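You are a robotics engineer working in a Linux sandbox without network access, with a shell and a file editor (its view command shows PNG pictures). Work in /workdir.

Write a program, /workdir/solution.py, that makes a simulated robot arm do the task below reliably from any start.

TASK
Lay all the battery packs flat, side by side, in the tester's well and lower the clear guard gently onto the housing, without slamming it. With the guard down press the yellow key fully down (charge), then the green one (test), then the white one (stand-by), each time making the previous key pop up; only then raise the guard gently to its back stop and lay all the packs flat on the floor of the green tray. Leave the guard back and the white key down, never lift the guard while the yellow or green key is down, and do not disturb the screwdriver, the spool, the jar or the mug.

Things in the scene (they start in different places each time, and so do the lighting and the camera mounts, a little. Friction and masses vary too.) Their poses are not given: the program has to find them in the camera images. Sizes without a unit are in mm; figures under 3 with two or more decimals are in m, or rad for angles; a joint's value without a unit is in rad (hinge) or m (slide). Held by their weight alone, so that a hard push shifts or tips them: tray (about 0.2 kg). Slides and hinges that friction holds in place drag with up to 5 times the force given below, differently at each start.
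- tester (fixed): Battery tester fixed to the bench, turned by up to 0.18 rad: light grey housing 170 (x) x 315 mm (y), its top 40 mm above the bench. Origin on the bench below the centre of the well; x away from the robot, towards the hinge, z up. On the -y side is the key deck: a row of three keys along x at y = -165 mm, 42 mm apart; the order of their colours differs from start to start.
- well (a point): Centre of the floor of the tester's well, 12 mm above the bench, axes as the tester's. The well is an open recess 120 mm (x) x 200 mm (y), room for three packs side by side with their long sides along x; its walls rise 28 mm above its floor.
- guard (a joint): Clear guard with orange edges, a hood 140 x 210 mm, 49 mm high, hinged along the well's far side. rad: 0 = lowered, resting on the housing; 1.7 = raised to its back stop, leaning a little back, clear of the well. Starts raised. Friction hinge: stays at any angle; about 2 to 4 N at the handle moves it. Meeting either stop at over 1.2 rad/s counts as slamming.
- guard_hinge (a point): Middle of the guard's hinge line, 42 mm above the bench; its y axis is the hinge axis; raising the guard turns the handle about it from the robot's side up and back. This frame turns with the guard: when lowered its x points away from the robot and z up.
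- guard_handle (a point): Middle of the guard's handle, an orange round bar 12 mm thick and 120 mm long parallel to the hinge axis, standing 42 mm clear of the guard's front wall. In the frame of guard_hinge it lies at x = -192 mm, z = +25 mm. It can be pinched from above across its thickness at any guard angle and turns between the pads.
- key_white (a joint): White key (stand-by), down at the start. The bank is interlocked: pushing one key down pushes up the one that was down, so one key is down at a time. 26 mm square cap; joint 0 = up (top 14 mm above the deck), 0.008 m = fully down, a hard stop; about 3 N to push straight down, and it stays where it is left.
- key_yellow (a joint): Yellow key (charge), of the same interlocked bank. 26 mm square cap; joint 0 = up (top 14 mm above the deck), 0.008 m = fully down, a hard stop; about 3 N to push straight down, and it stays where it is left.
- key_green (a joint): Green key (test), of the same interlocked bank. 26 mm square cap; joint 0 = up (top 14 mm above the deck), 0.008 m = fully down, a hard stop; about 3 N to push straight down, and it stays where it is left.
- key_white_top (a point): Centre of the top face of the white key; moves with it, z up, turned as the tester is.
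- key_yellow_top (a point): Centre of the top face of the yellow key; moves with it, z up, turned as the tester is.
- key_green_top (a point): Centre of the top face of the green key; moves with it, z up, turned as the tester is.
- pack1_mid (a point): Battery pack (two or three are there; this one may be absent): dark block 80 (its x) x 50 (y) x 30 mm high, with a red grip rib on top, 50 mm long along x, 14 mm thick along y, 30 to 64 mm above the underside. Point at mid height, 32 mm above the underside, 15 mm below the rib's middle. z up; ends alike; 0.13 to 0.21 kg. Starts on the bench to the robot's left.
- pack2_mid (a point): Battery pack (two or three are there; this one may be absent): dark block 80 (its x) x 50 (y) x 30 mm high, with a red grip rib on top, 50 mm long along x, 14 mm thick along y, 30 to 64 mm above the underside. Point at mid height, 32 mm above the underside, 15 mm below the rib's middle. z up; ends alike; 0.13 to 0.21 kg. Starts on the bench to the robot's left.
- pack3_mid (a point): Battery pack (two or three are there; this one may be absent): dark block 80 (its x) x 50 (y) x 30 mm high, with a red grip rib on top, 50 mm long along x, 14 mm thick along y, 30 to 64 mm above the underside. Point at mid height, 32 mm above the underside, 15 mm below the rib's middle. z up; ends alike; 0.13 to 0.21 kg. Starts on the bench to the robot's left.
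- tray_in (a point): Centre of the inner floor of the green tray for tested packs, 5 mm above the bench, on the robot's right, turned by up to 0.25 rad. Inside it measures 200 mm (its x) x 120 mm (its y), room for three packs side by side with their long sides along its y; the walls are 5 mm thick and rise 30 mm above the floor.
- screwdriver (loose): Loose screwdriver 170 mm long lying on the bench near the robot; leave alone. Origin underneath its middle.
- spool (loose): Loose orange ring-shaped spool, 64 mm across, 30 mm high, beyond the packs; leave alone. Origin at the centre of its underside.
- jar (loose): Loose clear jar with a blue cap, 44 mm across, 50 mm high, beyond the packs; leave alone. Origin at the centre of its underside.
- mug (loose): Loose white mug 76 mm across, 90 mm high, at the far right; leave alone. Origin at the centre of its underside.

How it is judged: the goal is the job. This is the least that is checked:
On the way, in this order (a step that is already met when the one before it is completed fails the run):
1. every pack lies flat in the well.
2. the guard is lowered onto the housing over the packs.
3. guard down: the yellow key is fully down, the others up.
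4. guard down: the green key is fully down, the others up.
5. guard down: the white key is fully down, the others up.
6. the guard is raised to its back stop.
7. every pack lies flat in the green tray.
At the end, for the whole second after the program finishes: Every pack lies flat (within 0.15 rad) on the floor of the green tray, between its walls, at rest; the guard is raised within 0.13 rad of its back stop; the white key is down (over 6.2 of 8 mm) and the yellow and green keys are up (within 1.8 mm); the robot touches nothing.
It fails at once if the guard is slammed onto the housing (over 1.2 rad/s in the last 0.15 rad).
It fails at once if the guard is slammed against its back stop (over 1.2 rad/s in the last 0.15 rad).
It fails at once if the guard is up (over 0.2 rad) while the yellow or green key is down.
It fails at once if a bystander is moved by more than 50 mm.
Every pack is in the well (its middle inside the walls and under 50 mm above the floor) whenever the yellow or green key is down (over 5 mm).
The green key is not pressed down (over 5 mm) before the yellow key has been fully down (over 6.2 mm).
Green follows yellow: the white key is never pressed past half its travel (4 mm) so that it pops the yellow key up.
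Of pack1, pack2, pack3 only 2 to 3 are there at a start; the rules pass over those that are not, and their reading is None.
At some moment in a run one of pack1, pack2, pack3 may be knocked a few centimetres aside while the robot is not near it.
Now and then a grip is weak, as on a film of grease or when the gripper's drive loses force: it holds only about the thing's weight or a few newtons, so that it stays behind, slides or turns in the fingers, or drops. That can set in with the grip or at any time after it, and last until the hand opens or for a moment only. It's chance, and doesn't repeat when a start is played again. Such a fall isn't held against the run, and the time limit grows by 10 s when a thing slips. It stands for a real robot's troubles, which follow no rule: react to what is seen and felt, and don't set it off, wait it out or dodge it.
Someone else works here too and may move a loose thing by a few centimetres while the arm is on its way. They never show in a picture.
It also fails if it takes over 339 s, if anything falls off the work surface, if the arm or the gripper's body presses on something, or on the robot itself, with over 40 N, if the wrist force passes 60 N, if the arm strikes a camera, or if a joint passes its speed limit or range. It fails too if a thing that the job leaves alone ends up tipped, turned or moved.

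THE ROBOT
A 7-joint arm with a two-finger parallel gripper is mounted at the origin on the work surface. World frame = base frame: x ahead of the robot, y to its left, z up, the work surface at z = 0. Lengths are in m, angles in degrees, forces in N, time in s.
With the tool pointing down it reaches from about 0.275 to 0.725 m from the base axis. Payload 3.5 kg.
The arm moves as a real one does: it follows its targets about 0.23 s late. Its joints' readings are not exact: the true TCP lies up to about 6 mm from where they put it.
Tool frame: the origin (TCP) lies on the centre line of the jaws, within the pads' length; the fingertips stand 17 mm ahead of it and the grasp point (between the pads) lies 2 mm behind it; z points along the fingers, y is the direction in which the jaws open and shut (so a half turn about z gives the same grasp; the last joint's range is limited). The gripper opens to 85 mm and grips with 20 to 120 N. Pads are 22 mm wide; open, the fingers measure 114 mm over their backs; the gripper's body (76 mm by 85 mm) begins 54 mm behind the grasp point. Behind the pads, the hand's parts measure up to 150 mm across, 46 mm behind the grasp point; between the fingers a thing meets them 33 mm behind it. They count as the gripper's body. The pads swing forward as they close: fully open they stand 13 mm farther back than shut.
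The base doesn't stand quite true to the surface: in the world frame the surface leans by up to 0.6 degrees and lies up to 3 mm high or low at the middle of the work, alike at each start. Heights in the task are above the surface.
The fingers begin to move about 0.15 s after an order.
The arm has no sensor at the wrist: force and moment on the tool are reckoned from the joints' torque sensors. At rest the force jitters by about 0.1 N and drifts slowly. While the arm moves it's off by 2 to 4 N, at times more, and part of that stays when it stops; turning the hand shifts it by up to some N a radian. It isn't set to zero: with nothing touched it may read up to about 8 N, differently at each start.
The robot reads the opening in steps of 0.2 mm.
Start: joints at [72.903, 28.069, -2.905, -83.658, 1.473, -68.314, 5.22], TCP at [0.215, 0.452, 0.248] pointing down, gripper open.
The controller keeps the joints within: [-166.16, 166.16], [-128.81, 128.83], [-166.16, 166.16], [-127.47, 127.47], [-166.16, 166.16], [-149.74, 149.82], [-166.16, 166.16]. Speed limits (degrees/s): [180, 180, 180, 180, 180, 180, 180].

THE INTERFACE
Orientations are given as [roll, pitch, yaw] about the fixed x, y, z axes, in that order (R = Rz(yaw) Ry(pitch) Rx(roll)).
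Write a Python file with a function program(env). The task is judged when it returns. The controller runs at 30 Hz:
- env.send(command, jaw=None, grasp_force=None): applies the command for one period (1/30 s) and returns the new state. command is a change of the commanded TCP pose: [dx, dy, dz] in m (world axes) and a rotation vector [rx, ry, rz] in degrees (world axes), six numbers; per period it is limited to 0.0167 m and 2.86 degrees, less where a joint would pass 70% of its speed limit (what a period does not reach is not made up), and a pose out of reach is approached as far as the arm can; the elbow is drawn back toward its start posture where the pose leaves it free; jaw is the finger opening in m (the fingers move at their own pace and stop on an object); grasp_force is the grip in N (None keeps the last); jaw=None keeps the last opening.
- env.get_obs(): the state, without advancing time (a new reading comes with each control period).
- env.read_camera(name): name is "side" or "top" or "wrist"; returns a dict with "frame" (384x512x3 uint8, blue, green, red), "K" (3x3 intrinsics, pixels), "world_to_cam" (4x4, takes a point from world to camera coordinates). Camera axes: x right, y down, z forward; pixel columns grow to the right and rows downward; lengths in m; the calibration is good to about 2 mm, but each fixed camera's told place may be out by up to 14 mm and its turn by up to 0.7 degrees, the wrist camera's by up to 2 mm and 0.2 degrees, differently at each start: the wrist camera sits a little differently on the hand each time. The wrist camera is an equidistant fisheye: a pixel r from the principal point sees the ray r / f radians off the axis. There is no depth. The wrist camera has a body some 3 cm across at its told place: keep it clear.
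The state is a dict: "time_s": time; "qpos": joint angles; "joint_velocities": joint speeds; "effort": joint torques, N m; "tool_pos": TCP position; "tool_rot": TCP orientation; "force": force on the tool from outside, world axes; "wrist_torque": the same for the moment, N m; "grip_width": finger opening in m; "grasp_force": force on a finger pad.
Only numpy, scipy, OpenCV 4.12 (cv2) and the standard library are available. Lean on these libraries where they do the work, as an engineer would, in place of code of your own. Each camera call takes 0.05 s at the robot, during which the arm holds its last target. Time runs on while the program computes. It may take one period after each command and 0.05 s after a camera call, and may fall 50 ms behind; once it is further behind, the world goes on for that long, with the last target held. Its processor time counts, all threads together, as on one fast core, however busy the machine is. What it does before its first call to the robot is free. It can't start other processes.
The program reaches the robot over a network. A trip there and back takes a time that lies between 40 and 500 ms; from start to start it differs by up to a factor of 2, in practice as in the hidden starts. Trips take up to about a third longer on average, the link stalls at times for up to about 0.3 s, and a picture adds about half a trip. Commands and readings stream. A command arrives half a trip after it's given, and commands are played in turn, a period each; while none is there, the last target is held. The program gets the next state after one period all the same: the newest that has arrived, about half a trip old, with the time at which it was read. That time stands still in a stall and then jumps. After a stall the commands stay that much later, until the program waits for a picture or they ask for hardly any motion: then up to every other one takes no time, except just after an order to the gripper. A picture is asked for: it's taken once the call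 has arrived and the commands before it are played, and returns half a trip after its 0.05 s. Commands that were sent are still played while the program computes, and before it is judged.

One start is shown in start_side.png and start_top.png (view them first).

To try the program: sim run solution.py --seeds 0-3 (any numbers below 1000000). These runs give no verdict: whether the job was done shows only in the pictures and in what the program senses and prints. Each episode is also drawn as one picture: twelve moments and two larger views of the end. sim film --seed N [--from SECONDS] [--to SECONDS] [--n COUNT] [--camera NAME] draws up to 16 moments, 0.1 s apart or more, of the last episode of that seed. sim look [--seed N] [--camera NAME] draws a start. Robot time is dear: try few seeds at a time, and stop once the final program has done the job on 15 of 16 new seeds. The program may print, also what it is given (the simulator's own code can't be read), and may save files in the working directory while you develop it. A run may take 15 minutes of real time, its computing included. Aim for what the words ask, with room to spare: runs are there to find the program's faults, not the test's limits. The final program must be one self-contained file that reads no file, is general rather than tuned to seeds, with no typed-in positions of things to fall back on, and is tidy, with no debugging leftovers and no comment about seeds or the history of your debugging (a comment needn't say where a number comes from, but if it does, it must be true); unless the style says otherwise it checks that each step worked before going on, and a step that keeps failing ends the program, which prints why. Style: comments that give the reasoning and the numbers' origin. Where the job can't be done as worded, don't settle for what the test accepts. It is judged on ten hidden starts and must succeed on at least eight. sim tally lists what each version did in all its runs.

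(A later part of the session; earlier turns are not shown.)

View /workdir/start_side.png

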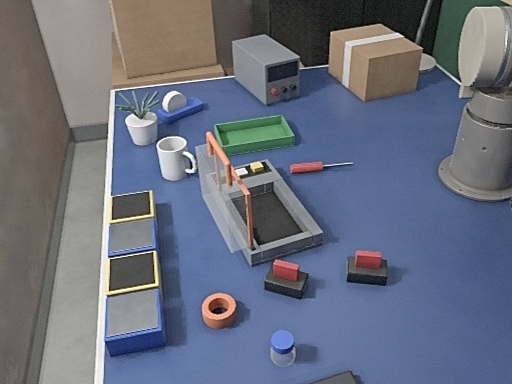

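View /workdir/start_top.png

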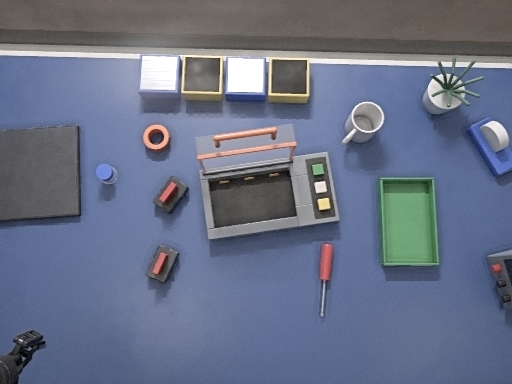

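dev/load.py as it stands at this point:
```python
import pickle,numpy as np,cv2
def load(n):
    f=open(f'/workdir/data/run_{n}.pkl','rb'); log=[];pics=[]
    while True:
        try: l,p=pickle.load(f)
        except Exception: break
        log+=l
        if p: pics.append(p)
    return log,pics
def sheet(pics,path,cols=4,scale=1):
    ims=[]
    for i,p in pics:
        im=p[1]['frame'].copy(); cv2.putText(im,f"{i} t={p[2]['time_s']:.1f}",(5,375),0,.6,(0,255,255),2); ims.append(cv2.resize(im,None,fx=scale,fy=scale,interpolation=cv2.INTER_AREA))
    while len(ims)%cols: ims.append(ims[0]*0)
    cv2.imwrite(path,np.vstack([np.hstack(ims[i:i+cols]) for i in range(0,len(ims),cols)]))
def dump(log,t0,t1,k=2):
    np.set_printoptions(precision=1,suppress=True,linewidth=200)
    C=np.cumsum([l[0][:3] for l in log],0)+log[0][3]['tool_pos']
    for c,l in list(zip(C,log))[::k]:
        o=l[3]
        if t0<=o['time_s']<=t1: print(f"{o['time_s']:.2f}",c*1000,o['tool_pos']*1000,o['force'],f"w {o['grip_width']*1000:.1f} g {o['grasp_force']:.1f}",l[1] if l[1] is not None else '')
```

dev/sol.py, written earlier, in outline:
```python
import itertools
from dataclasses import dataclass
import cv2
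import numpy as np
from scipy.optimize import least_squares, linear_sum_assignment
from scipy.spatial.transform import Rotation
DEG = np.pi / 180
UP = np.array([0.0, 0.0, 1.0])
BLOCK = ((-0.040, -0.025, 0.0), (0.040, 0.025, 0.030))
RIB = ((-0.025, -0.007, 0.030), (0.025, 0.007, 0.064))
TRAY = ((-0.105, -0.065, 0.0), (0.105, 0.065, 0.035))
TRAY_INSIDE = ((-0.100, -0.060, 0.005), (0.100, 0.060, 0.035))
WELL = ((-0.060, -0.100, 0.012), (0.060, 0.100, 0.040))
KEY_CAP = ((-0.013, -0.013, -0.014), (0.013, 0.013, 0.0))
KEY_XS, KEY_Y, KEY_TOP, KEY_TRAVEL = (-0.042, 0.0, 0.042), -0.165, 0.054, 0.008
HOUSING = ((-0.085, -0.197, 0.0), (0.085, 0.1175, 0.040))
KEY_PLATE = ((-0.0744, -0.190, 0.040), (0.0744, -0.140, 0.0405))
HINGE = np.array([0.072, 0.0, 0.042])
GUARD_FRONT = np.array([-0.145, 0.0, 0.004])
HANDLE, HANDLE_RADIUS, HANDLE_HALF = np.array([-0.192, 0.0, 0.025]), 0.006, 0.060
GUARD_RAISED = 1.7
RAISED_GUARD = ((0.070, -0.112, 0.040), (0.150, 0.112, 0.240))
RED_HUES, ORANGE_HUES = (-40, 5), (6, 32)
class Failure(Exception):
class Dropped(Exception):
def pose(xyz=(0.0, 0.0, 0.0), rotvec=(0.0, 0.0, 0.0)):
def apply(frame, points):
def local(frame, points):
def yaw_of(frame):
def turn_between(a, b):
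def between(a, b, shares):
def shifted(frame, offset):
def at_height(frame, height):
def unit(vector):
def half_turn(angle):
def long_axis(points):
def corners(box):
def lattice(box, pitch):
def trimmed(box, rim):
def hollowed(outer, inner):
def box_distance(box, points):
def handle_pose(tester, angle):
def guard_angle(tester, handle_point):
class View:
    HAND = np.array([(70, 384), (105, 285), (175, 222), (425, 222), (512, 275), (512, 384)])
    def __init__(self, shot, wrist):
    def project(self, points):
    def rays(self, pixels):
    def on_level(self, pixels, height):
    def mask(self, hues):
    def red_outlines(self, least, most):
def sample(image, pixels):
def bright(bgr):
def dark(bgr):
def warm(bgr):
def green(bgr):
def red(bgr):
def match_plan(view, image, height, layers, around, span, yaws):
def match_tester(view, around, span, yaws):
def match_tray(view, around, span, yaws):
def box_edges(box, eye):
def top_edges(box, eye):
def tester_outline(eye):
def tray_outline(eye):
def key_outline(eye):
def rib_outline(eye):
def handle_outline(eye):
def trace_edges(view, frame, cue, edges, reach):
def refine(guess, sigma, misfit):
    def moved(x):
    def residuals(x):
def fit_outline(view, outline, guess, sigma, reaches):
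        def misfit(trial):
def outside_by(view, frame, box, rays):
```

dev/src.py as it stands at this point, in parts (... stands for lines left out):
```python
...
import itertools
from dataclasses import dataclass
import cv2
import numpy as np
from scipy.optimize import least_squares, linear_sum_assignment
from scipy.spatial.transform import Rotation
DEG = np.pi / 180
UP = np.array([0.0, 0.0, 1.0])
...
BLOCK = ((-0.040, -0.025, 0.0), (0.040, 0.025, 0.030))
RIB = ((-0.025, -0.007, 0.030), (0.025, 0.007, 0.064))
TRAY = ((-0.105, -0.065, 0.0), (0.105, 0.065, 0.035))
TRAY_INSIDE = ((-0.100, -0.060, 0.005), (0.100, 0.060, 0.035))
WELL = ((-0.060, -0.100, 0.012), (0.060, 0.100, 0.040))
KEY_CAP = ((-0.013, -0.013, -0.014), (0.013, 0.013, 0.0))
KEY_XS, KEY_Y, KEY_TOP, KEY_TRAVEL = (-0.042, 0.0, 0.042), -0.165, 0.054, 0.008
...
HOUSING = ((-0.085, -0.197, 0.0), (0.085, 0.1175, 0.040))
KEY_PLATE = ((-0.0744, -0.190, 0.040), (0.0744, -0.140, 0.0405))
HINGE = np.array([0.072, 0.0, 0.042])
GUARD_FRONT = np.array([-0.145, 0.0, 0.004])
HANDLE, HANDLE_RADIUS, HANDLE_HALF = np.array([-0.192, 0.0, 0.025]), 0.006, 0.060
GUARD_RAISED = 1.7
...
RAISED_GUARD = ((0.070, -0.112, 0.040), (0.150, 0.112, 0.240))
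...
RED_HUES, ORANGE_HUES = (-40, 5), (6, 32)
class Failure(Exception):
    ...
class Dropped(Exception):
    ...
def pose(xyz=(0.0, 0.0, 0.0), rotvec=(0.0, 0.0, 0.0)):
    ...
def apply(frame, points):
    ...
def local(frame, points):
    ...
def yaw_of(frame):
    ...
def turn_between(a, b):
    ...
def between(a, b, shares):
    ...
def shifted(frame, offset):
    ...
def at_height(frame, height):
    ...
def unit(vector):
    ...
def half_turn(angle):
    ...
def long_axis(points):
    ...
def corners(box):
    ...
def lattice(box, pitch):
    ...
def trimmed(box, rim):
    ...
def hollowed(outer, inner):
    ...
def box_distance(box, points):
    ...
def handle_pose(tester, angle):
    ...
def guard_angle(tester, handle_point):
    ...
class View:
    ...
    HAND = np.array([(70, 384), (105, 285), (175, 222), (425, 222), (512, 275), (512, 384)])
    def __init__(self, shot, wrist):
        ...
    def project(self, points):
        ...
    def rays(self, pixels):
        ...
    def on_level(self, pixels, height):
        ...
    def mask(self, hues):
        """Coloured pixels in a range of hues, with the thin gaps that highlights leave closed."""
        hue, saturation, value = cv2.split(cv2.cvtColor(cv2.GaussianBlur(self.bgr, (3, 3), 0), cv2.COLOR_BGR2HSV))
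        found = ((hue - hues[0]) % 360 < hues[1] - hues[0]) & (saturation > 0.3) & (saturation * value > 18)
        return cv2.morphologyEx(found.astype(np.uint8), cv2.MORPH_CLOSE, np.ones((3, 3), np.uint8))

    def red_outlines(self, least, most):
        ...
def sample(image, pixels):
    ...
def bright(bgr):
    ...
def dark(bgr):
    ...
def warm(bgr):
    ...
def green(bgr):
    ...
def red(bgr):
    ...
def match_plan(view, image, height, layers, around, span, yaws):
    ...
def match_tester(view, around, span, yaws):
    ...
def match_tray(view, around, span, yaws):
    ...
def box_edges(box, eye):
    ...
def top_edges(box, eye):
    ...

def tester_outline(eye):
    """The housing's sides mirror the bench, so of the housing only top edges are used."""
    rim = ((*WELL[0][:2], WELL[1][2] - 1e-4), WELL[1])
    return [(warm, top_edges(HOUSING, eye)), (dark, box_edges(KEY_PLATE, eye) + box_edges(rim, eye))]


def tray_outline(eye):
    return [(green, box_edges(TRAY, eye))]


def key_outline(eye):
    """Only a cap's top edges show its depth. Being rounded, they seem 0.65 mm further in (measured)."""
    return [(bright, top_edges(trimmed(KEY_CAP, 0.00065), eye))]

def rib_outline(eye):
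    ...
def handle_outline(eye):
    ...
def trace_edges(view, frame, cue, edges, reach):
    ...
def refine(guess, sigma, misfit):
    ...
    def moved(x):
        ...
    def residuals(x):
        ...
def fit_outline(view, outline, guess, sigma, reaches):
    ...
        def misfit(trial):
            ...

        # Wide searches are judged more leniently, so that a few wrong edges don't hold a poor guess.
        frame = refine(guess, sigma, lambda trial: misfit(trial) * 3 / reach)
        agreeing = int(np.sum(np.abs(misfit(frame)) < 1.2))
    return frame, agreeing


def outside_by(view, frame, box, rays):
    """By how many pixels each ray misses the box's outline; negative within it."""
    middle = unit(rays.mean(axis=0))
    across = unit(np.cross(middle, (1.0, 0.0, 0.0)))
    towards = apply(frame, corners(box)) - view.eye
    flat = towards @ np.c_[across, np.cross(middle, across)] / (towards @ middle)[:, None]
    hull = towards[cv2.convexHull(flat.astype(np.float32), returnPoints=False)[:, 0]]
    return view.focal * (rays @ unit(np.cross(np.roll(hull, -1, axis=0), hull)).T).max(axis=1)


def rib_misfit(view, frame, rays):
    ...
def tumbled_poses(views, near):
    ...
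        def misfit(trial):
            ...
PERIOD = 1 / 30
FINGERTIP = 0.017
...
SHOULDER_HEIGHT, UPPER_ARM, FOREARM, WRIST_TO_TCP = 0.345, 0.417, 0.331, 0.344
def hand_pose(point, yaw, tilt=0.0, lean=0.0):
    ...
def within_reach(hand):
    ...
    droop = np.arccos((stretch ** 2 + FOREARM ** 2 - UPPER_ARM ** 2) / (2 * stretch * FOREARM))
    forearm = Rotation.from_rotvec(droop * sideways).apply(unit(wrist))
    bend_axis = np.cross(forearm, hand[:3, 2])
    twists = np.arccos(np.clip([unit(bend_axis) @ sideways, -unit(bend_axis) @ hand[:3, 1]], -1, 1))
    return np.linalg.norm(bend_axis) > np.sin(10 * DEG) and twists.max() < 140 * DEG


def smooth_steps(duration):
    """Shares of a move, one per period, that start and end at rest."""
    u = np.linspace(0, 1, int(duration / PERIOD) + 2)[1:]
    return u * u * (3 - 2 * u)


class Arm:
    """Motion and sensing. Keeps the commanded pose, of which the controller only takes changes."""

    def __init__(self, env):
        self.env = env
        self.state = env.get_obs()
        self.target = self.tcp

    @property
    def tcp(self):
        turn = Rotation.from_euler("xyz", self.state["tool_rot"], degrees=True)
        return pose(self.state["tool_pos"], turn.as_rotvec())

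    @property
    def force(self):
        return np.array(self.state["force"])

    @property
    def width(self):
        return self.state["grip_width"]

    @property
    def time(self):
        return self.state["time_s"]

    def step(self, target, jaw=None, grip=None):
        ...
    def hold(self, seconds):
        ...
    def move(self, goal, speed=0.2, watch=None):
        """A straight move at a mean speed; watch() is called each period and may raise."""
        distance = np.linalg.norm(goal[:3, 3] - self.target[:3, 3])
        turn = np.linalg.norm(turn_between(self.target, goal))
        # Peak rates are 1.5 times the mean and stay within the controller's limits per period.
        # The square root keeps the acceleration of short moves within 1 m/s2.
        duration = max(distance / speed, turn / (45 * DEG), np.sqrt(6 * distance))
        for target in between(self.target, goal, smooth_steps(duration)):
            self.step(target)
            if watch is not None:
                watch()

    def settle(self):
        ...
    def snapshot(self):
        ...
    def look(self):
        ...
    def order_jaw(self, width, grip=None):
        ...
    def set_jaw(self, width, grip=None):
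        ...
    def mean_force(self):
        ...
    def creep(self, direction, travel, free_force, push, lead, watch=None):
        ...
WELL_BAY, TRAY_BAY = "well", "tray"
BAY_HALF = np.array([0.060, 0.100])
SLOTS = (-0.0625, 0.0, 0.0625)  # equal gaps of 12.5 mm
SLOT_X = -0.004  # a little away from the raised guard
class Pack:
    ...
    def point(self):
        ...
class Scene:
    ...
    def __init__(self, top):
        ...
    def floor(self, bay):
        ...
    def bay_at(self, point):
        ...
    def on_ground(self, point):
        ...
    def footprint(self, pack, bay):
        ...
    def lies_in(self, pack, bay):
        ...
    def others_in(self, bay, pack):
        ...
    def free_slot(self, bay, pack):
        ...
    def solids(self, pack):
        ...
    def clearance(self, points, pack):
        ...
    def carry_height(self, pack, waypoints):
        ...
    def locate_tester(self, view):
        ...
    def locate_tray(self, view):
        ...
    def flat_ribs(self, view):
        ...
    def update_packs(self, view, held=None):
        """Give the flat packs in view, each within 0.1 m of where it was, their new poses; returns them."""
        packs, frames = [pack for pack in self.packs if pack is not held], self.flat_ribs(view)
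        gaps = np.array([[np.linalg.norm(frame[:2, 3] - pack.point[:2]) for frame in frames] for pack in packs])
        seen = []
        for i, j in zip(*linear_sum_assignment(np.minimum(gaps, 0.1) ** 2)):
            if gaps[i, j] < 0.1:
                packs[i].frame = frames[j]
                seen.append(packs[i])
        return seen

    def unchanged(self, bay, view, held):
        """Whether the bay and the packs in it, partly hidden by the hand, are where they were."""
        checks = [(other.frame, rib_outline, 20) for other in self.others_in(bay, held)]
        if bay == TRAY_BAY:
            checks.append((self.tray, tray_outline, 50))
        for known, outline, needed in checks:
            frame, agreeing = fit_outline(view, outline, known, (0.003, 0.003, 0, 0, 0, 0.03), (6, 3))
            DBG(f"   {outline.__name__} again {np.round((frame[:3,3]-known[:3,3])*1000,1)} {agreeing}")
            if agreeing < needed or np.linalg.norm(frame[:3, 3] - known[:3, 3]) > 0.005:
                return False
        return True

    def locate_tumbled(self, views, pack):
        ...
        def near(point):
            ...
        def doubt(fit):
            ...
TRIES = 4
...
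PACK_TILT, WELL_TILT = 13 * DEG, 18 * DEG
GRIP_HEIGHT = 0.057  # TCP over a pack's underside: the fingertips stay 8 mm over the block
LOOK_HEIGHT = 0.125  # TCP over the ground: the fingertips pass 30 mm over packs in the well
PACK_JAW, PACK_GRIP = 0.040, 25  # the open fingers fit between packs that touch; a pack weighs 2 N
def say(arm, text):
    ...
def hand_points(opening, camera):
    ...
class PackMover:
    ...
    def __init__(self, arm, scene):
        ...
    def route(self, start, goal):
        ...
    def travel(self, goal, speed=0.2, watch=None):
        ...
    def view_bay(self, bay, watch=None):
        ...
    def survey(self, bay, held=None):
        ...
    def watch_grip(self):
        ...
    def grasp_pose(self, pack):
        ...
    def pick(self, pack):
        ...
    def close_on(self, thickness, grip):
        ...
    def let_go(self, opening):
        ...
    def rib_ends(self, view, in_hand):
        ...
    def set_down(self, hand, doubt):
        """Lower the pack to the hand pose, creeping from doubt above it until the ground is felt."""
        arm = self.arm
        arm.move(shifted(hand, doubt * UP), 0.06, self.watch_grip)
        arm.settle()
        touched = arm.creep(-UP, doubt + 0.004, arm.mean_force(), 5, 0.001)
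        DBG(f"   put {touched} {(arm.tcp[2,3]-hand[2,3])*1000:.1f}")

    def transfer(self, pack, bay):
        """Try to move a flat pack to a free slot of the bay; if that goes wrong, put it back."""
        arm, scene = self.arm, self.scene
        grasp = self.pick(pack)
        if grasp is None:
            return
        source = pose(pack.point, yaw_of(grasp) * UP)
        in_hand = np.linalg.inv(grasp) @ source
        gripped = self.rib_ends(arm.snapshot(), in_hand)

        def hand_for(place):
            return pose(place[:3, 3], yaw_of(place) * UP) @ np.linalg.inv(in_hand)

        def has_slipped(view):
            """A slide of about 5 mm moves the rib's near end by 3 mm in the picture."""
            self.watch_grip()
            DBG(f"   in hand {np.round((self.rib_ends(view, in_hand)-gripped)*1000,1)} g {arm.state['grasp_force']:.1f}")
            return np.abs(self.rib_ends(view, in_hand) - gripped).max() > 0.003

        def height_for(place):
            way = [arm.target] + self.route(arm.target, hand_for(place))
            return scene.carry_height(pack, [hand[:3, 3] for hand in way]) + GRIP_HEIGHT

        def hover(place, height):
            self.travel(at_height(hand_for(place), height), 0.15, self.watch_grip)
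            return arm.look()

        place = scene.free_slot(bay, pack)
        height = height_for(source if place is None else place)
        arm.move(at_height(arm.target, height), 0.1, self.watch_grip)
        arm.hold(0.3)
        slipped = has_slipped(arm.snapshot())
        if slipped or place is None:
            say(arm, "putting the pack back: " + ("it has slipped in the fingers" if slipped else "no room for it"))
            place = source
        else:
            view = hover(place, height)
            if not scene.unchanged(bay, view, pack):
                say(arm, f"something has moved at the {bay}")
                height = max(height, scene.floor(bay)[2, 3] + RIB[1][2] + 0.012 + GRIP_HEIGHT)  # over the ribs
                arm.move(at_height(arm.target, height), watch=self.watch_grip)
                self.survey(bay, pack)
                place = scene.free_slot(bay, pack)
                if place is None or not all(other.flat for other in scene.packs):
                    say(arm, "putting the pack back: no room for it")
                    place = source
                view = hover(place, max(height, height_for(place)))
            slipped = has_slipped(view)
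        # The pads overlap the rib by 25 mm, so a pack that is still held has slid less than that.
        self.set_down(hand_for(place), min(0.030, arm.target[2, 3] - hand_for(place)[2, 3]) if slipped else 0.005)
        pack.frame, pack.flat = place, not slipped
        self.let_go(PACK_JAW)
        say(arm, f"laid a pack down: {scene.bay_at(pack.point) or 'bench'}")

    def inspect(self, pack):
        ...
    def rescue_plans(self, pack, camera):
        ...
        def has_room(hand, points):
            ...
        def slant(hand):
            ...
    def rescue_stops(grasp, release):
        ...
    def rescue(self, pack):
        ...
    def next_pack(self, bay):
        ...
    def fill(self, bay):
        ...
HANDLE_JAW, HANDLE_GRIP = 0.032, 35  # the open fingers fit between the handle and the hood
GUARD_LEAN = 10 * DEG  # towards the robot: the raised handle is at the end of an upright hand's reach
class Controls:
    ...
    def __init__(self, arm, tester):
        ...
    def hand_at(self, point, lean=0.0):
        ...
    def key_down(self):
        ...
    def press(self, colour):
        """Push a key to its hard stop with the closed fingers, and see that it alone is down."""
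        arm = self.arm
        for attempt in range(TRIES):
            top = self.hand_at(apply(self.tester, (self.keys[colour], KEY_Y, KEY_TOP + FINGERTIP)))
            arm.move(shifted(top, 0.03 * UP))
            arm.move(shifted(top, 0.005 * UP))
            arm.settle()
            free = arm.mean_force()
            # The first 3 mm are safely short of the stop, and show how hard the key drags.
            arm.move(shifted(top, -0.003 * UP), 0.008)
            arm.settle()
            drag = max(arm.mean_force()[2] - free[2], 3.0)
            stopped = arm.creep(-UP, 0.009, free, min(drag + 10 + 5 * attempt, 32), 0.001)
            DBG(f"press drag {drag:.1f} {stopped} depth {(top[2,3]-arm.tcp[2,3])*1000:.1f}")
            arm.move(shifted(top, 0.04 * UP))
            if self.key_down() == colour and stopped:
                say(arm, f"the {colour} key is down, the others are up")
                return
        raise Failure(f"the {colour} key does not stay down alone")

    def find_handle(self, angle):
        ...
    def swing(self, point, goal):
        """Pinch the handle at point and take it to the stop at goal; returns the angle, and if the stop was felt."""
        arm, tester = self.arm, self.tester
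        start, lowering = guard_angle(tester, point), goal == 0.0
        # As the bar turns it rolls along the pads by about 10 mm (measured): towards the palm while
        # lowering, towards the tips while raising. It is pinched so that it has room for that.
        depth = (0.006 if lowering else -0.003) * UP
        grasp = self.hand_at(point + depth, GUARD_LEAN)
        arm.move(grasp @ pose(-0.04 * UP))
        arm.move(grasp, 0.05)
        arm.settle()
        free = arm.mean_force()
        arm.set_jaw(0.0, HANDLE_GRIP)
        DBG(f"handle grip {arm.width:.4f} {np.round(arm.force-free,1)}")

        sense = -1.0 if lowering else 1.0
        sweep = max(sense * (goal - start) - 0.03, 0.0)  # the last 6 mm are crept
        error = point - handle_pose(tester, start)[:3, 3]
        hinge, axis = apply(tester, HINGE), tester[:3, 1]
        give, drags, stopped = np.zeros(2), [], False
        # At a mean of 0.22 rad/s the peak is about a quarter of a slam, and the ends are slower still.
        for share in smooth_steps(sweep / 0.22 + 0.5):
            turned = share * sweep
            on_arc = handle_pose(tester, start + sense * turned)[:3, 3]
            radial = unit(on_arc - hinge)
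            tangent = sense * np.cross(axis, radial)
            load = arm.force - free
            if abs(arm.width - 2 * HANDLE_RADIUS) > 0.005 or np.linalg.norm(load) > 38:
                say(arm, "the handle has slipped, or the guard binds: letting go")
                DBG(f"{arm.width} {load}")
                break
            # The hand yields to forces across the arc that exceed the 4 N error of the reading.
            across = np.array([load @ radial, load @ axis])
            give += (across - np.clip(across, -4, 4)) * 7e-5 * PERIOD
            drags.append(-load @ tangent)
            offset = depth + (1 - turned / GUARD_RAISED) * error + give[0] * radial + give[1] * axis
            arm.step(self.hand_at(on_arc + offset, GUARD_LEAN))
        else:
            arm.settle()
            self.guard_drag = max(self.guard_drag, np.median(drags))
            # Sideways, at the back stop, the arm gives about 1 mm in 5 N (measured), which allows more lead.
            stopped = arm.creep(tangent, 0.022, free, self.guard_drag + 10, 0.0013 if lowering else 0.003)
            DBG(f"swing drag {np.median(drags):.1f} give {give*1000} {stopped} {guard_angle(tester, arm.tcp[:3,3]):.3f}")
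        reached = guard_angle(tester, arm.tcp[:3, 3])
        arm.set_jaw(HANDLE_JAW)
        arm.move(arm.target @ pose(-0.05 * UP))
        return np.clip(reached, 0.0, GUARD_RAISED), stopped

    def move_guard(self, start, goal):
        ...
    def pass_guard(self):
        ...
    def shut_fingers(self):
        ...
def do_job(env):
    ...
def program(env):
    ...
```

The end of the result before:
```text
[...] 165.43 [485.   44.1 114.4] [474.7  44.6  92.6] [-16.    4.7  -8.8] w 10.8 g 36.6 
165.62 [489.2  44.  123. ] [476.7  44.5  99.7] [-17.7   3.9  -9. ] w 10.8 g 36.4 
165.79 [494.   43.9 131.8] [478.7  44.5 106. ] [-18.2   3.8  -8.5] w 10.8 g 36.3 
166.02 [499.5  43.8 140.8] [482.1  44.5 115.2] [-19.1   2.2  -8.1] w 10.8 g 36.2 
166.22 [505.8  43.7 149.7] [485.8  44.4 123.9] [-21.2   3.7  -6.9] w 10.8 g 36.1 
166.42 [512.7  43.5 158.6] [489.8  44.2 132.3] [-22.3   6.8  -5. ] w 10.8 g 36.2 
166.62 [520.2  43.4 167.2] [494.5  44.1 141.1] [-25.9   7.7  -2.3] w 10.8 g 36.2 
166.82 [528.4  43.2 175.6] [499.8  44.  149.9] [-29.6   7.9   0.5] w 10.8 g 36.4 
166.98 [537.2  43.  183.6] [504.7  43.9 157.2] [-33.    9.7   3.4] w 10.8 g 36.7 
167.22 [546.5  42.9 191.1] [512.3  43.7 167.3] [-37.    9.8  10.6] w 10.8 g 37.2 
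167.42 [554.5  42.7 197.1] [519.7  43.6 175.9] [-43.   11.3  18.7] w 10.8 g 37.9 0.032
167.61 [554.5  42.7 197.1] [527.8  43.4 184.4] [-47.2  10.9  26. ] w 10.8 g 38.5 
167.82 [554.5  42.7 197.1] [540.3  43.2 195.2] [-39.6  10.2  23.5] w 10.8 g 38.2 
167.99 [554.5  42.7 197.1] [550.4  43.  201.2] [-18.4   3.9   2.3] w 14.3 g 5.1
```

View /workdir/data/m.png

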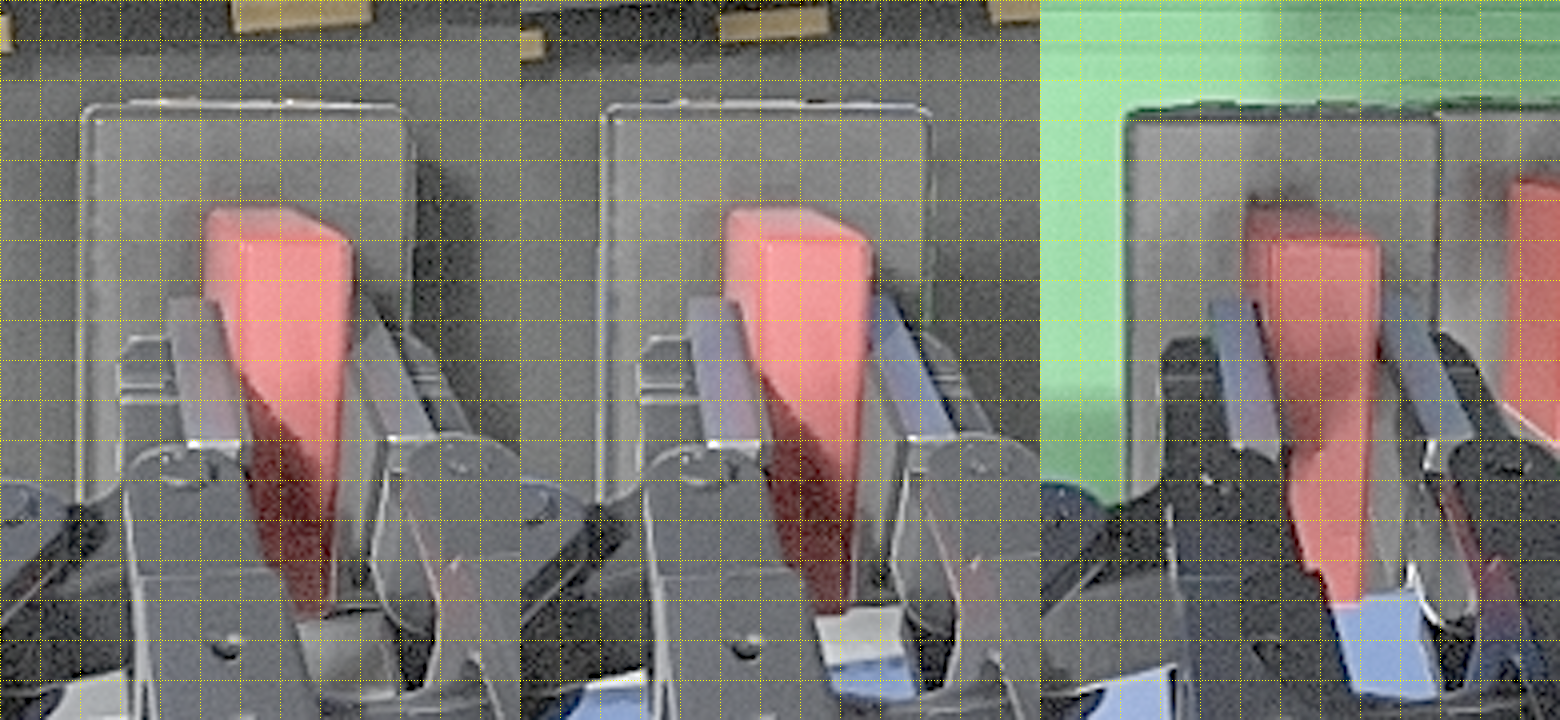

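```bash
cd /workdir; cat > dev/t3.py <<'E'
import sys; sys.path.insert(0,'/workdir/dev')
from load import *
from sol import *
np.set_printoptions(precision=1,suppress=True,linewidth=200)
def tcp(o): return pose(o['tool_pos'],Rotation.from_euler('xyz',o['tool_rot'],degrees=True).as_rotvec())
A=np.array
E={'right':(A([.012,-.007,.064]),A([.025,-.007,.064])),'near':(A([-.025,-.005,.064]),A([-.025,.001,.064])),'far':(A([.025,-.005,.03]),A([.025,.005,.03]))}
for run in map(int,sys.argv[1:]):
    log,pics=load(run); ref=None
    for p in pics:
        if not .012<p[2]['grip_width']<.02: ref=None; continue
        T=tcp(p[2]); v=View(p[1],True)
        if ref is None: tilt=np.arccos(-T[2,2]); ih=np.linalg.inv(hand_pose((0,0,GRIP_HEIGHT),0,tilt))
        F=T@ih; out=[]
        for k,(a,b) in E.items():
            pts,px,n=trace_edges(v,F,red,[(a,b,np.mean(RIB,0))],8)
            out.append(np.mean(np.sum((px-v.project(apply(F,pts)))*n,1)) if len(pts) else np.nan)
        if ref is None: ref=A(out); print(run,round(p[2]['time_s']),'ref',ref,round(p[2]['grasp_force'],1))
        else: print('          ',A(out)-ref,round(p[2]['grasp_force'],1))
E
python3 dev/t3.py 81885 99447 7971 63503
```

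```text
81885 11 ref [-3.7 -2.  -0.3] 29.0
           [-0.9 -1.2  0.4] 27.8
           [-1.   0.1 -0.1] 27.8
81885 28 ref [-3.6 -2.7  1.4] 25.6
           [-0.7 -1.3  0.4] 25.6
           [-0.4  0.9 -1.1] 25.6
81885 44 ref [-3.2 -1.7 -0.2] 28.5
           [-0.6 -0.9 -0.4] 27.5
           [-0.8  0.3 -0.2] 27.5
           [-1.9 -0.6  0.2] 27.5
           [ 1.1 -0.  -0.3] 27.5
81885 67 ref [-3.6 -2.3  1.2] 26.4
           [-1.2 -1.8 -2.5] 26.3
           [-0.7 -0.9 -0.6] 26.3
81885 82 ref [-3.4 -1.5 -0.5] 27.4
           [-0.5 -0.8  0.4] 26.0
           [-0.6  0.3  0.1] 25.9
81885 195 ref [-4.2  1.4  0.5] 27.2
           [-0.5 -5.1 -2.9] 26.2
           [-0.2 -4.  -5.4] 26.2
81885 214 ref [-4.2 -3.1  1. ] 27.6
           [-1.  -1.2 -2.9] 26.9
           [-0.5 -0.3 -3.7] 26.9
81885 234 ref [-4.   1.3  1. ] 27.4
           [-0.5 -5.1  0.6] 26.8
           [-1.  -3.7  0.3] 26.7
99447 10 ref [ 0.5 -1.  -0.6] 26.5
           [-0.2 -0.4  0.3] 26.5
           [-0.4  0.1  0.4] 26.5
99447 29 ref [-0.4 -1.7 -0.2] 29.2
           [-1.1 -0.5  0.2] 28.0
           [-1.8  0.4 -0.3] 28.0
99447 133 ref [-0.5 -2.1  0. ] 29.1
           [-0.9 -0.4  0.1] 28.1
           [-0.9  1.1 -0.7] 28.0
99447 151 ref [-0.6 -2.3  0.1] 30.2
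           [-0.5 -0.2 -2.7] 29.3
           [-3.9 -2.2 -7.2] 31.4
7971 11 ref [-0.3 -1.6  0. ] 30.4
           [-1.3 -1.2  0.3] 28.3
7971 37 ref [-0.4 -2.3 -0.1] 29.5
           [-0.9 -0.6  1. ] 27.4
7971 62 ref [-0.4 -2.1  1. ] 29.0
           [-0.8 -0.6  0.1] 27.1
           [-2.3 -1.1 -0.2] 27.1
7971 96 ref [-0.7 -1.  -0.3] 25.5
           [-0.3 -1.1  0.6] 25.3
           [-2.6 -0.3  0. ] 25.3
7971 210 ref [-0.7 -1.2 -0.8] 28.1
           [-0.8 -3.3  3.2] 27.1
           [-4.2 -2.3 -3.2] 27.1
7971 228 ref [-1.2 -3.1  1.2] 28.0
           [-0.5 -0.3  0. ] 27.2
           [-3.9 -0.4 -2.7] 27.2
63503 10 ref [-0.2 -1.7 -0.4] 28.3
           [-0.3 -0.5  0.6] 27.2
           [-0.2  0.6 -0.9] 27.2
63503 27 ref [-0.6 -2.7  0.5] 4.1
63503 35 ref [-0.6 -3.   1.1] 27.3
           [-0.8 -0.7  0.1] 26.5
           [-0.7 -0.  -0.6] 26.4
           [-0.7 -1.2  0.5] 26.4
           [-0.1  0.2 -1.1] 26.4
```

```bash
cd /workdir; python3 - <<'E'
s=open('dev/src.py').read()
def rep(a,b):
    global s
    assert s.count(a)==1,(s.count(a),a); s=s.replace(a,b)
rep("""        found = ((hue - hues[0]) % 360 < hues[1] - hues[0]) & (saturation > 0.3) & (saturation * value > 18)
""","""        # Shadow leaves a colour saturated but faint; glare leaves it strong but pale.
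        coloured = saturation * value > np.where(saturation > 0.3, 18, 36)
        found = coloured & ((hue - hues[0]) % 360 < hues[1] - hues[0])
""")
rep("""def tray_outline(eye):
    return [(green, box_edges(TRAY, eye))]""","""def tray_outline(eye):
    \"\"\"Being rounded, the tray's edges seem 0.7 mm further in (measured).\"\"\"
    return [(green, box_edges(trimmed(TRAY, 0.0007), eye))]""")
rep("""                seen.append(packs[i])
        return seen
""","""                seen.append(packs[i])
        # Glare or a finger may spoil a rib's patch; then it is enough that its edges are as before.
        return seen + [pack for pack in packs if pack.flat and pack not in seen and still_there(view, pack.frame, rib_outline, 20)]
""")
rep("""        checks = [(other.frame, rib_outline, 20) for other in self.others_in(bay, held)]
        if bay == TRAY_BAY:
            checks.append((self.tray, tray_outline, 50))
        for known, outline, needed in checks:
            frame, agreeing = fit_outline(view, outline, known, (0.003, 0.003, 0, 0, 0, 0.03), (6, 3))
            DBG(f"   {outline.__name__} again {np.round((frame[:3,3]-known[:3,3])*1000,1)} {agreeing}")
            if agreeing < needed or np.linalg.norm(frame[:3, 3] - known[:3, 3]) > 0.005:
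                return False
        return True
""","""        return (all(still_there(view, other.frame, rib_outline, 20) for other in self.others_in(bay, held))
                and (bay == WELL_BAY or still_there(view, self.tray, tray_outline, 50)))
""")
rep("""def outside_by(""","""def still_there(view, known, outline, needed):
    \"\"\"Whether at least needed edge points show a thing within 5 mm of its known pose.\"\"\"
    frame, agreeing = fit_outline(view, outline, known, (0.003, 0.003, 0, 0, 0, 0.03), (6, 3))
    if agreeing: DBG(f"   {outline.__name__} again {np.round((frame[:3,3]-known[:3,3])*1000,1)} {agreeing}")
    return agreeing >= needed and np.linalg.norm(frame[:3, 3] - known[:3, 3]) < 0.005


def outside_by(""")
rep("""        touched = arm.creep(-UP, doubt + 0.004, arm.mean_force(), 5, 0.001)
""","""        # Through a held pack the force rises by about 15 N per mm (measured).
        touched = arm.creep(-UP, doubt + 0.004, arm.mean_force(), 4, 0.0015)
""")
rep("""        gripped = self.rib_ends(arm.snapshot(), in_hand)
""","""        first_ends, least_pad_force = self.rib_ends(arm.snapshot(), in_hand), arm.pad_force
""")
rep("""            \"\"\"A slide of about 5 mm moves the rib's near end by 3 mm in the picture.\"\"\"
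            self.watch_grip()
            DBG(f"   in hand {np.round((self.rib_ends(view, in_hand)-gripped)*1000,1)} g {arm.state['grasp_force']:.1f}")
            return np.abs(self.rib_ends(view, in_hand) - gripped).max() > 0.003
""","""            \"\"\"The pad force is steady to 0.3 N, but rose by 2 N with a slide of 5 mm (measured).

            It falls to a few N when the drive is weak. The picture only shows slides of over 10 mm.
            \"\"\"
            nonlocal least_pad_force
            self.watch_grip()
            near_end, far_end = self.rib_ends(view, in_hand) - first_ends
            DBG(f"   in hand {near_end*1000:.1f} {far_end*1000:.1f} g {arm.pad_force:.1f}")
            least_pad_force = min(least_pad_force, arm.pad_force)
            felt = arm.pad_force > least_pad_force + 1.0 or arm.pad_force < PACK_GRIP / 2
            return felt or near_end > 0.005 or abs(far_end) > 0.004
""")
rep("if slipped else 0.005)","if slipped else 0.008)")
rep("""    @property
    def time(self):""","""    @property
    def pad_force(self):
        return self.state["grasp_force"]

    @property
    def time(self):""")
a=s.index("        # As the bar turns it rolls"); b=s.index("        reached = guard_angle(tester, arm.tcp")
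s=s[:a]+'''        # The turning bar creeps along the pads: by some 6 mm towards the palm while lowering
        # (measured). While raising it rolls on the pad that drives it, towards the tips, and binds
        # unless the hand rises by as much. It is pinched so that it has room for either.
        height, roll = (0.006, 0.0) if lowering else (-0.004, HANDLE_RADIUS)
        grasp = self.hand_at(point, GUARD_LEAN) @ pose(-height * UP)
        arm.move(grasp @ pose(-0.04 * UP))
        arm.move(grasp, 0.05)
        arm.settle()
        free = arm.mean_force()
        arm.set_jaw(0.0, HANDLE_GRIP)
        DBG(f"handle grip {arm.width:.4f} {np.round(arm.force-free,1)}")

        sense = -1.0 if lowering else 1.0
        sweep = max(sense * (goal - start) - 0.03, 0.0)  # the last 6 mm are crept
        error = point - handle_pose(tester, start)[:3, 3]
        hinge, axis = apply(tester, HINGE), tester[:3, 1]
        progress, give, drags, stopped = 0.0, np.zeros(2), [], False
        while progress < 1:
            turned = sweep * smooth(progress)
            on_arc = handle_pose(tester, start + sense * turned)[:3, 3]
            radial = unit(on_arc - hinge)
            tangent = sense * np.cross(axis, radial)
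            load = arm.force - free
            if abs(arm.width - 2 * HANDLE_RADIUS) > 0.005 or np.linalg.norm(load) > 36:
                say(arm, "the handle has slipped, or the guard binds: letting go")
                DBG(f"{arm.width} {load}")
                break
            # The hand yields to forces across the arc beyond the 4 N error of the reading, and slows
            # down while they are high. At a mean of 0.22 rad/s the peak is about a quarter of a slam.
            across = np.array([load @ radial, load @ axis])
            give += (across - np.clip(across, -4, 4)) * 7e-5 * PERIOD
            progress += np.interp(np.linalg.norm(across), (10, 22), (1, 0.15)) * PERIOD / (sweep / 0.22 + 0.5)
            drags.append(-load @ tangent)
            offset = (1 - turned / GUARD_RAISED) * error + give[0] * radial + give[1] * axis
            arm.step(self.hand_at(on_arc + offset, GUARD_LEAN) @ pose(-(height + roll * turned) * UP))
            DBG.peak = max(np.abs(across[0]), DBG.peak if len(drags) > 1 else 0)
        else:
            arm.settle()
            self.guard_drag = max(self.guard_drag, np.median(drags))
            # Sideways, at the back stop, the arm gives about 1 mm in 5 N (measured), which allows more lead.
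            stopped = arm.creep(tangent, 0.022, free, self.guard_drag + 10, 0.0013 if lowering else 0.003)
            DBG(f"swing drag {np.median(drags):.1f} peak {DBG.peak:.1f} give {give*1000} {stopped} {guard_angle(tester, arm.tcp[:3,3]):.3f}")
'''+s[b:]
rep('''def smooth_steps(duration):
    """Shares of a move, one per period, that start and end at rest."""
    u = np.linspace(0, 1, int(duration / PERIOD) + 2)[1:]
    return u * u * (3 - 2 * u)
''','''def smooth(progress):
    """The share of a move done at a share of its time; it starts and ends at rest."""
    return progress * progress * (3 - 2 * progress)
''')
rep("between(self.target, goal, smooth_steps(duration))","between(self.target, goal, smooth(np.linspace(0, 1, int(duration / PERIOD) + 2)[1:]))")
rep("arm.move(shifted(top, -0.003 * UP), 0.008)","arm.move(shifted(top, -0.003 * UP), 0.008)")
rep("stopped = arm.creep(-UP, 0.009, free, min(drag + 10 + 5 * attempt, 32), 0.001)","stopped = arm.creep(-UP, 0.011, free, min(drag + 10 + 5 * attempt, 32), 0.0012)")
open('dev/src.py','w').write(s)
E
cat > dev/build.sh <<'E'
cd /workdir; (cat dev/src.py; echo "def DBG(*a): print(*a)") > dev/sol.py; cat dev/sol.py dev/rec.py > dev/run.py
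E
cat > dev/drop.py <<'E'


# dev only: let go of the pack at chosen places to exercise the recovery
def do_job(env):
    arm = Arm(env)
    scene = Scene(View(env.read_camera("top"), wrist=False))
    mover = PackMover(arm, scene)
    scene.locate_tester(mover.view_bay(WELL_BAY))
    scene.packs=sorted(scene.packs,key=lambda p:np.linalg.norm(p.point-scene.tester[:3,3]))
    todo=list(DROPS); step=arm.step; st={'n':0}
    def patched(target,jaw=None,grip=None):
        y=local(scene.tester,target[:3,3])[1]; y0=local(scene.tester,arm.target[:3,3])[1]
        if st['n']:
            st['n']-=1
            if st['n']==0 and jaw is None: jaw=0.0
        elif todo and .012<arm.width<.016 and arm.pad_force>15 and y0>todo[0]>=y:
            print('INDUCED DROP at',todo.pop(0)); jaw=0.022; st['n']=7
        step(target,jaw,grip)
    arm.step=patched
    mover.fill(WELL_BAY)
    if TRAYTOO:
        mover.survey(TRAY_BAY); mover.fill(TRAY_BAY)
E
sh dev/build.sh
mk(){ (cat dev/sol.py dev/drop.py; echo "DROPS=$2; TRAYTOO=$3"; cat dev/rec.py) > dev/$1.py; }
mk d1 "[0.185,0.155]" False; mk d2 "[0.17,-0.11,-0.17]" True
(sim run dev/d1.py --seeds 3 > data/o1.txt 2>&1; sim run dev/d2.py --seeds 4 > data/o2.txt 2>&1); grep -v blob data/o1.txt data/o2.txt -h
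```

```text
seed 3: ran (65.4 s, 0.18 s of it while the program computed)
  peaks (forces smoothed over 0.04 s; joint_speed as a share of its limit): {'wrist_N': 10.73, 'joint_speed': 0.32}; upsets: ['pack1 was moved 25 mm at 1.3 s', 'pack3 knocked at 44.0 s']
  printed:
    REC /workdir/data/run_99447.pkl
       resync [1.3 0.2 4.2] [  16.   30.  -16. -105.   14.  -33.  -10.]
    tester [ 5.633e+02  1.700e+01 -1.000e-01] [0.01 0.08 1.21] 0.71 335
       second look True [-0.7 -0.2 -0.3]
       grip 0.0136 27.1
       in hand 0.4 0.4 g 26.8
    INDUCED DROP at 0.185
      13.0 s  the pack has slipped out of the fingers
       rib_outline again [ 0.7 -0.5  0. ] 9
       second look True [-0.5  0.1 -0.2]
       grip 0.0134 28.5
       in hand 0.4 0.0 g 27.9
    INDUCED DROP at 0.155
      23.6 s  the pack has slipped out of the fingers
       rib_outline again [-0.  -0.7  0. ] 27
       second look True [-0.5 -0.2 -0.3]
       grip 0.0136 27.0
       in hand 0.4 0.0 g 24.4
       in hand -0.4 0.0 g 24.4
       put True -1.2
      42.7 s  laid a pack down: well
       second look True [-0.2 -0.3 -0.4]
       grip 0.0134 28.3
       in hand 0.8 0.0 g 27.6
      52.8 s  something has moved at the well
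       in hand 0.0 0.0 g 27.6
       put True -0.6
      62.4 s  laid a pack down: well
      64.0 s  all 2 packs lie flat in the well
seed 3 drawn, picture: /workdir/pics/film_54_3.png
1 run
seed 4: ran (181.46 s, 1.75 s of it while the program computed)
  peaks (forces smoothed over 0.04 s; joint_speed as a share of its limit): {'wrist_N': 15.34, 'joint_speed': 0.48}
  printed:
    REC /workdir/data/run_7971.pkl
       resync [1.3 0.2 4.2] [  23.   30.  -18. -106.   13.  -32.    1.]
    tester [573.7  21.6  -2.3] [ 0.03 -0.13 -1.74] 0.75 408
       second look True [-0.4  0.   0. ]
       grip 0.0136 29.4
       in hand 2.4 0.4 g 32.2
      12.5 s  putting the pack back: it has slipped in the fingers
       put True 2.8
      23.6 s  laid a pack down: bench
       second look True [-0.4  0.  -0.2]
       grip 0.0136 29.0
       in hand 0.4 0.0 g 27.5
    INDUCED DROP at 0.17
      35.2 s  the pack has slipped out of the fingers
       rib_outline again [ 1.  -1.4  0. ] 4
       second look True [-0.6  0.  -0.2]
       grip 0.0136 27.1
       in hand 0.8 0.0 g 26.9
       in hand 1.2 0.0 g 26.9
       put True -0.5
      57.3 s  laid a pack down: well
       second look True [-0.5 -0.   0.1]
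       grip 0.0136 25.4
      65.5 s  the pack has slipped out of the fingers
       second look True [-0.5  0.   0.1]
       grip 0.0136 28.2
       in hand 1.2 0.8 g 27.4
       rib_outline again [2.1 0.7 0. ] 38
       in hand 0.0 -0.4 g 27.4
       put True -1.2
      87.2 s  laid a pack down: well
      88.9 s  all 2 packs lie flat in the well
    tray [ 503.7 -371.5   -3. ] [-0.01 -0.05  0.61] 0.90 168
       second look True [-1.2  0.1 -0.1]
       grip 0.0136 27.3
       in hand 1.6 -0.4 g 26.9
    INDUCED DROP at -0.11
    INDUCED DROP at -0.17
     101.7 s  the pack has slipped out of the fingers
       rib_outline again [ 0.5 -1.7  0. ] 25
          fit 0.49 7.55 [556. -88.  37.] [-0.01  0.02  1.  ] [-0.98  0.2  -0.01]
          fit 0.49 7.55 [556. -88.  37.] [-0.01  0.02  1.  ] [ 0.98 -0.2   0.01]
          fit 0.49 7.55 [556. -88.  37.] [-0.01  0.02  1.  ] [ 0.98 -0.2   0.01]
          fit 0.49 7.56 [556. -88.  37.] [-0.01  0.02  1.  ] [-0.98  0.2  -0.01]
          fit 0.49 7.56 [556. -88.  37.] [-0.    0.02  1.  ] [-0.98  0.2  -0.01]
          fit 0.49 7.56 [556. -88.  37.] [-0.    0.02  1.  ] [-0.98  0.2  -0.01]
     106.5 s  a pack lies askew, tipped by 1 degrees
       plan 0.014 [ 0.556 -0.087  0.091] z [ 0.26 -0.07 -0.96] x [ 0.94 -0.19  0.27] -> [0.416 0.24  0.052] z [ 0.26 -0.   -0.97] x [ 0.97 -0.    0.26]
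       grip 0.0133 49.1
       put True -0.2
       rib_outline again [-1.9  3.7  0. ] 21
       rib_outline again [-0.6 -0.2  0. ] 23
       second look True [-1.1 -0.  -0.2]
       grip 0.0134 29.4
       in hand 2.0 0.4 g 28.6
       tray_outline again [-0.4 -0.6 -0. ] 93
       in hand 2.0 -1.2 g 28.6
       put True -0.9
     155.6 s  laid a pack down: tray
       second look True [-0.1  0.  -0.1]
       grip 0.0134 29.4
       in hand 0.4 0.0 g 28.8
       rib_outline again [ 1.  -1.9  0. ] 42
       tray_outline again [-0.7 -0.8 -0. ] 78
       in hand 0.4 0.0 g 28.8
       put True -0.9
     178.3 s  laid a pack down: tray
    tray [ 503.4 -371.3   -3.2] [-0.03 -0.06  0.6 ] 0.64 166
     180.0 s  all 2 packs lie flat in the tray
seed 4 drawn, picture: /workdir/pics/film_55_4.png
1 run
```

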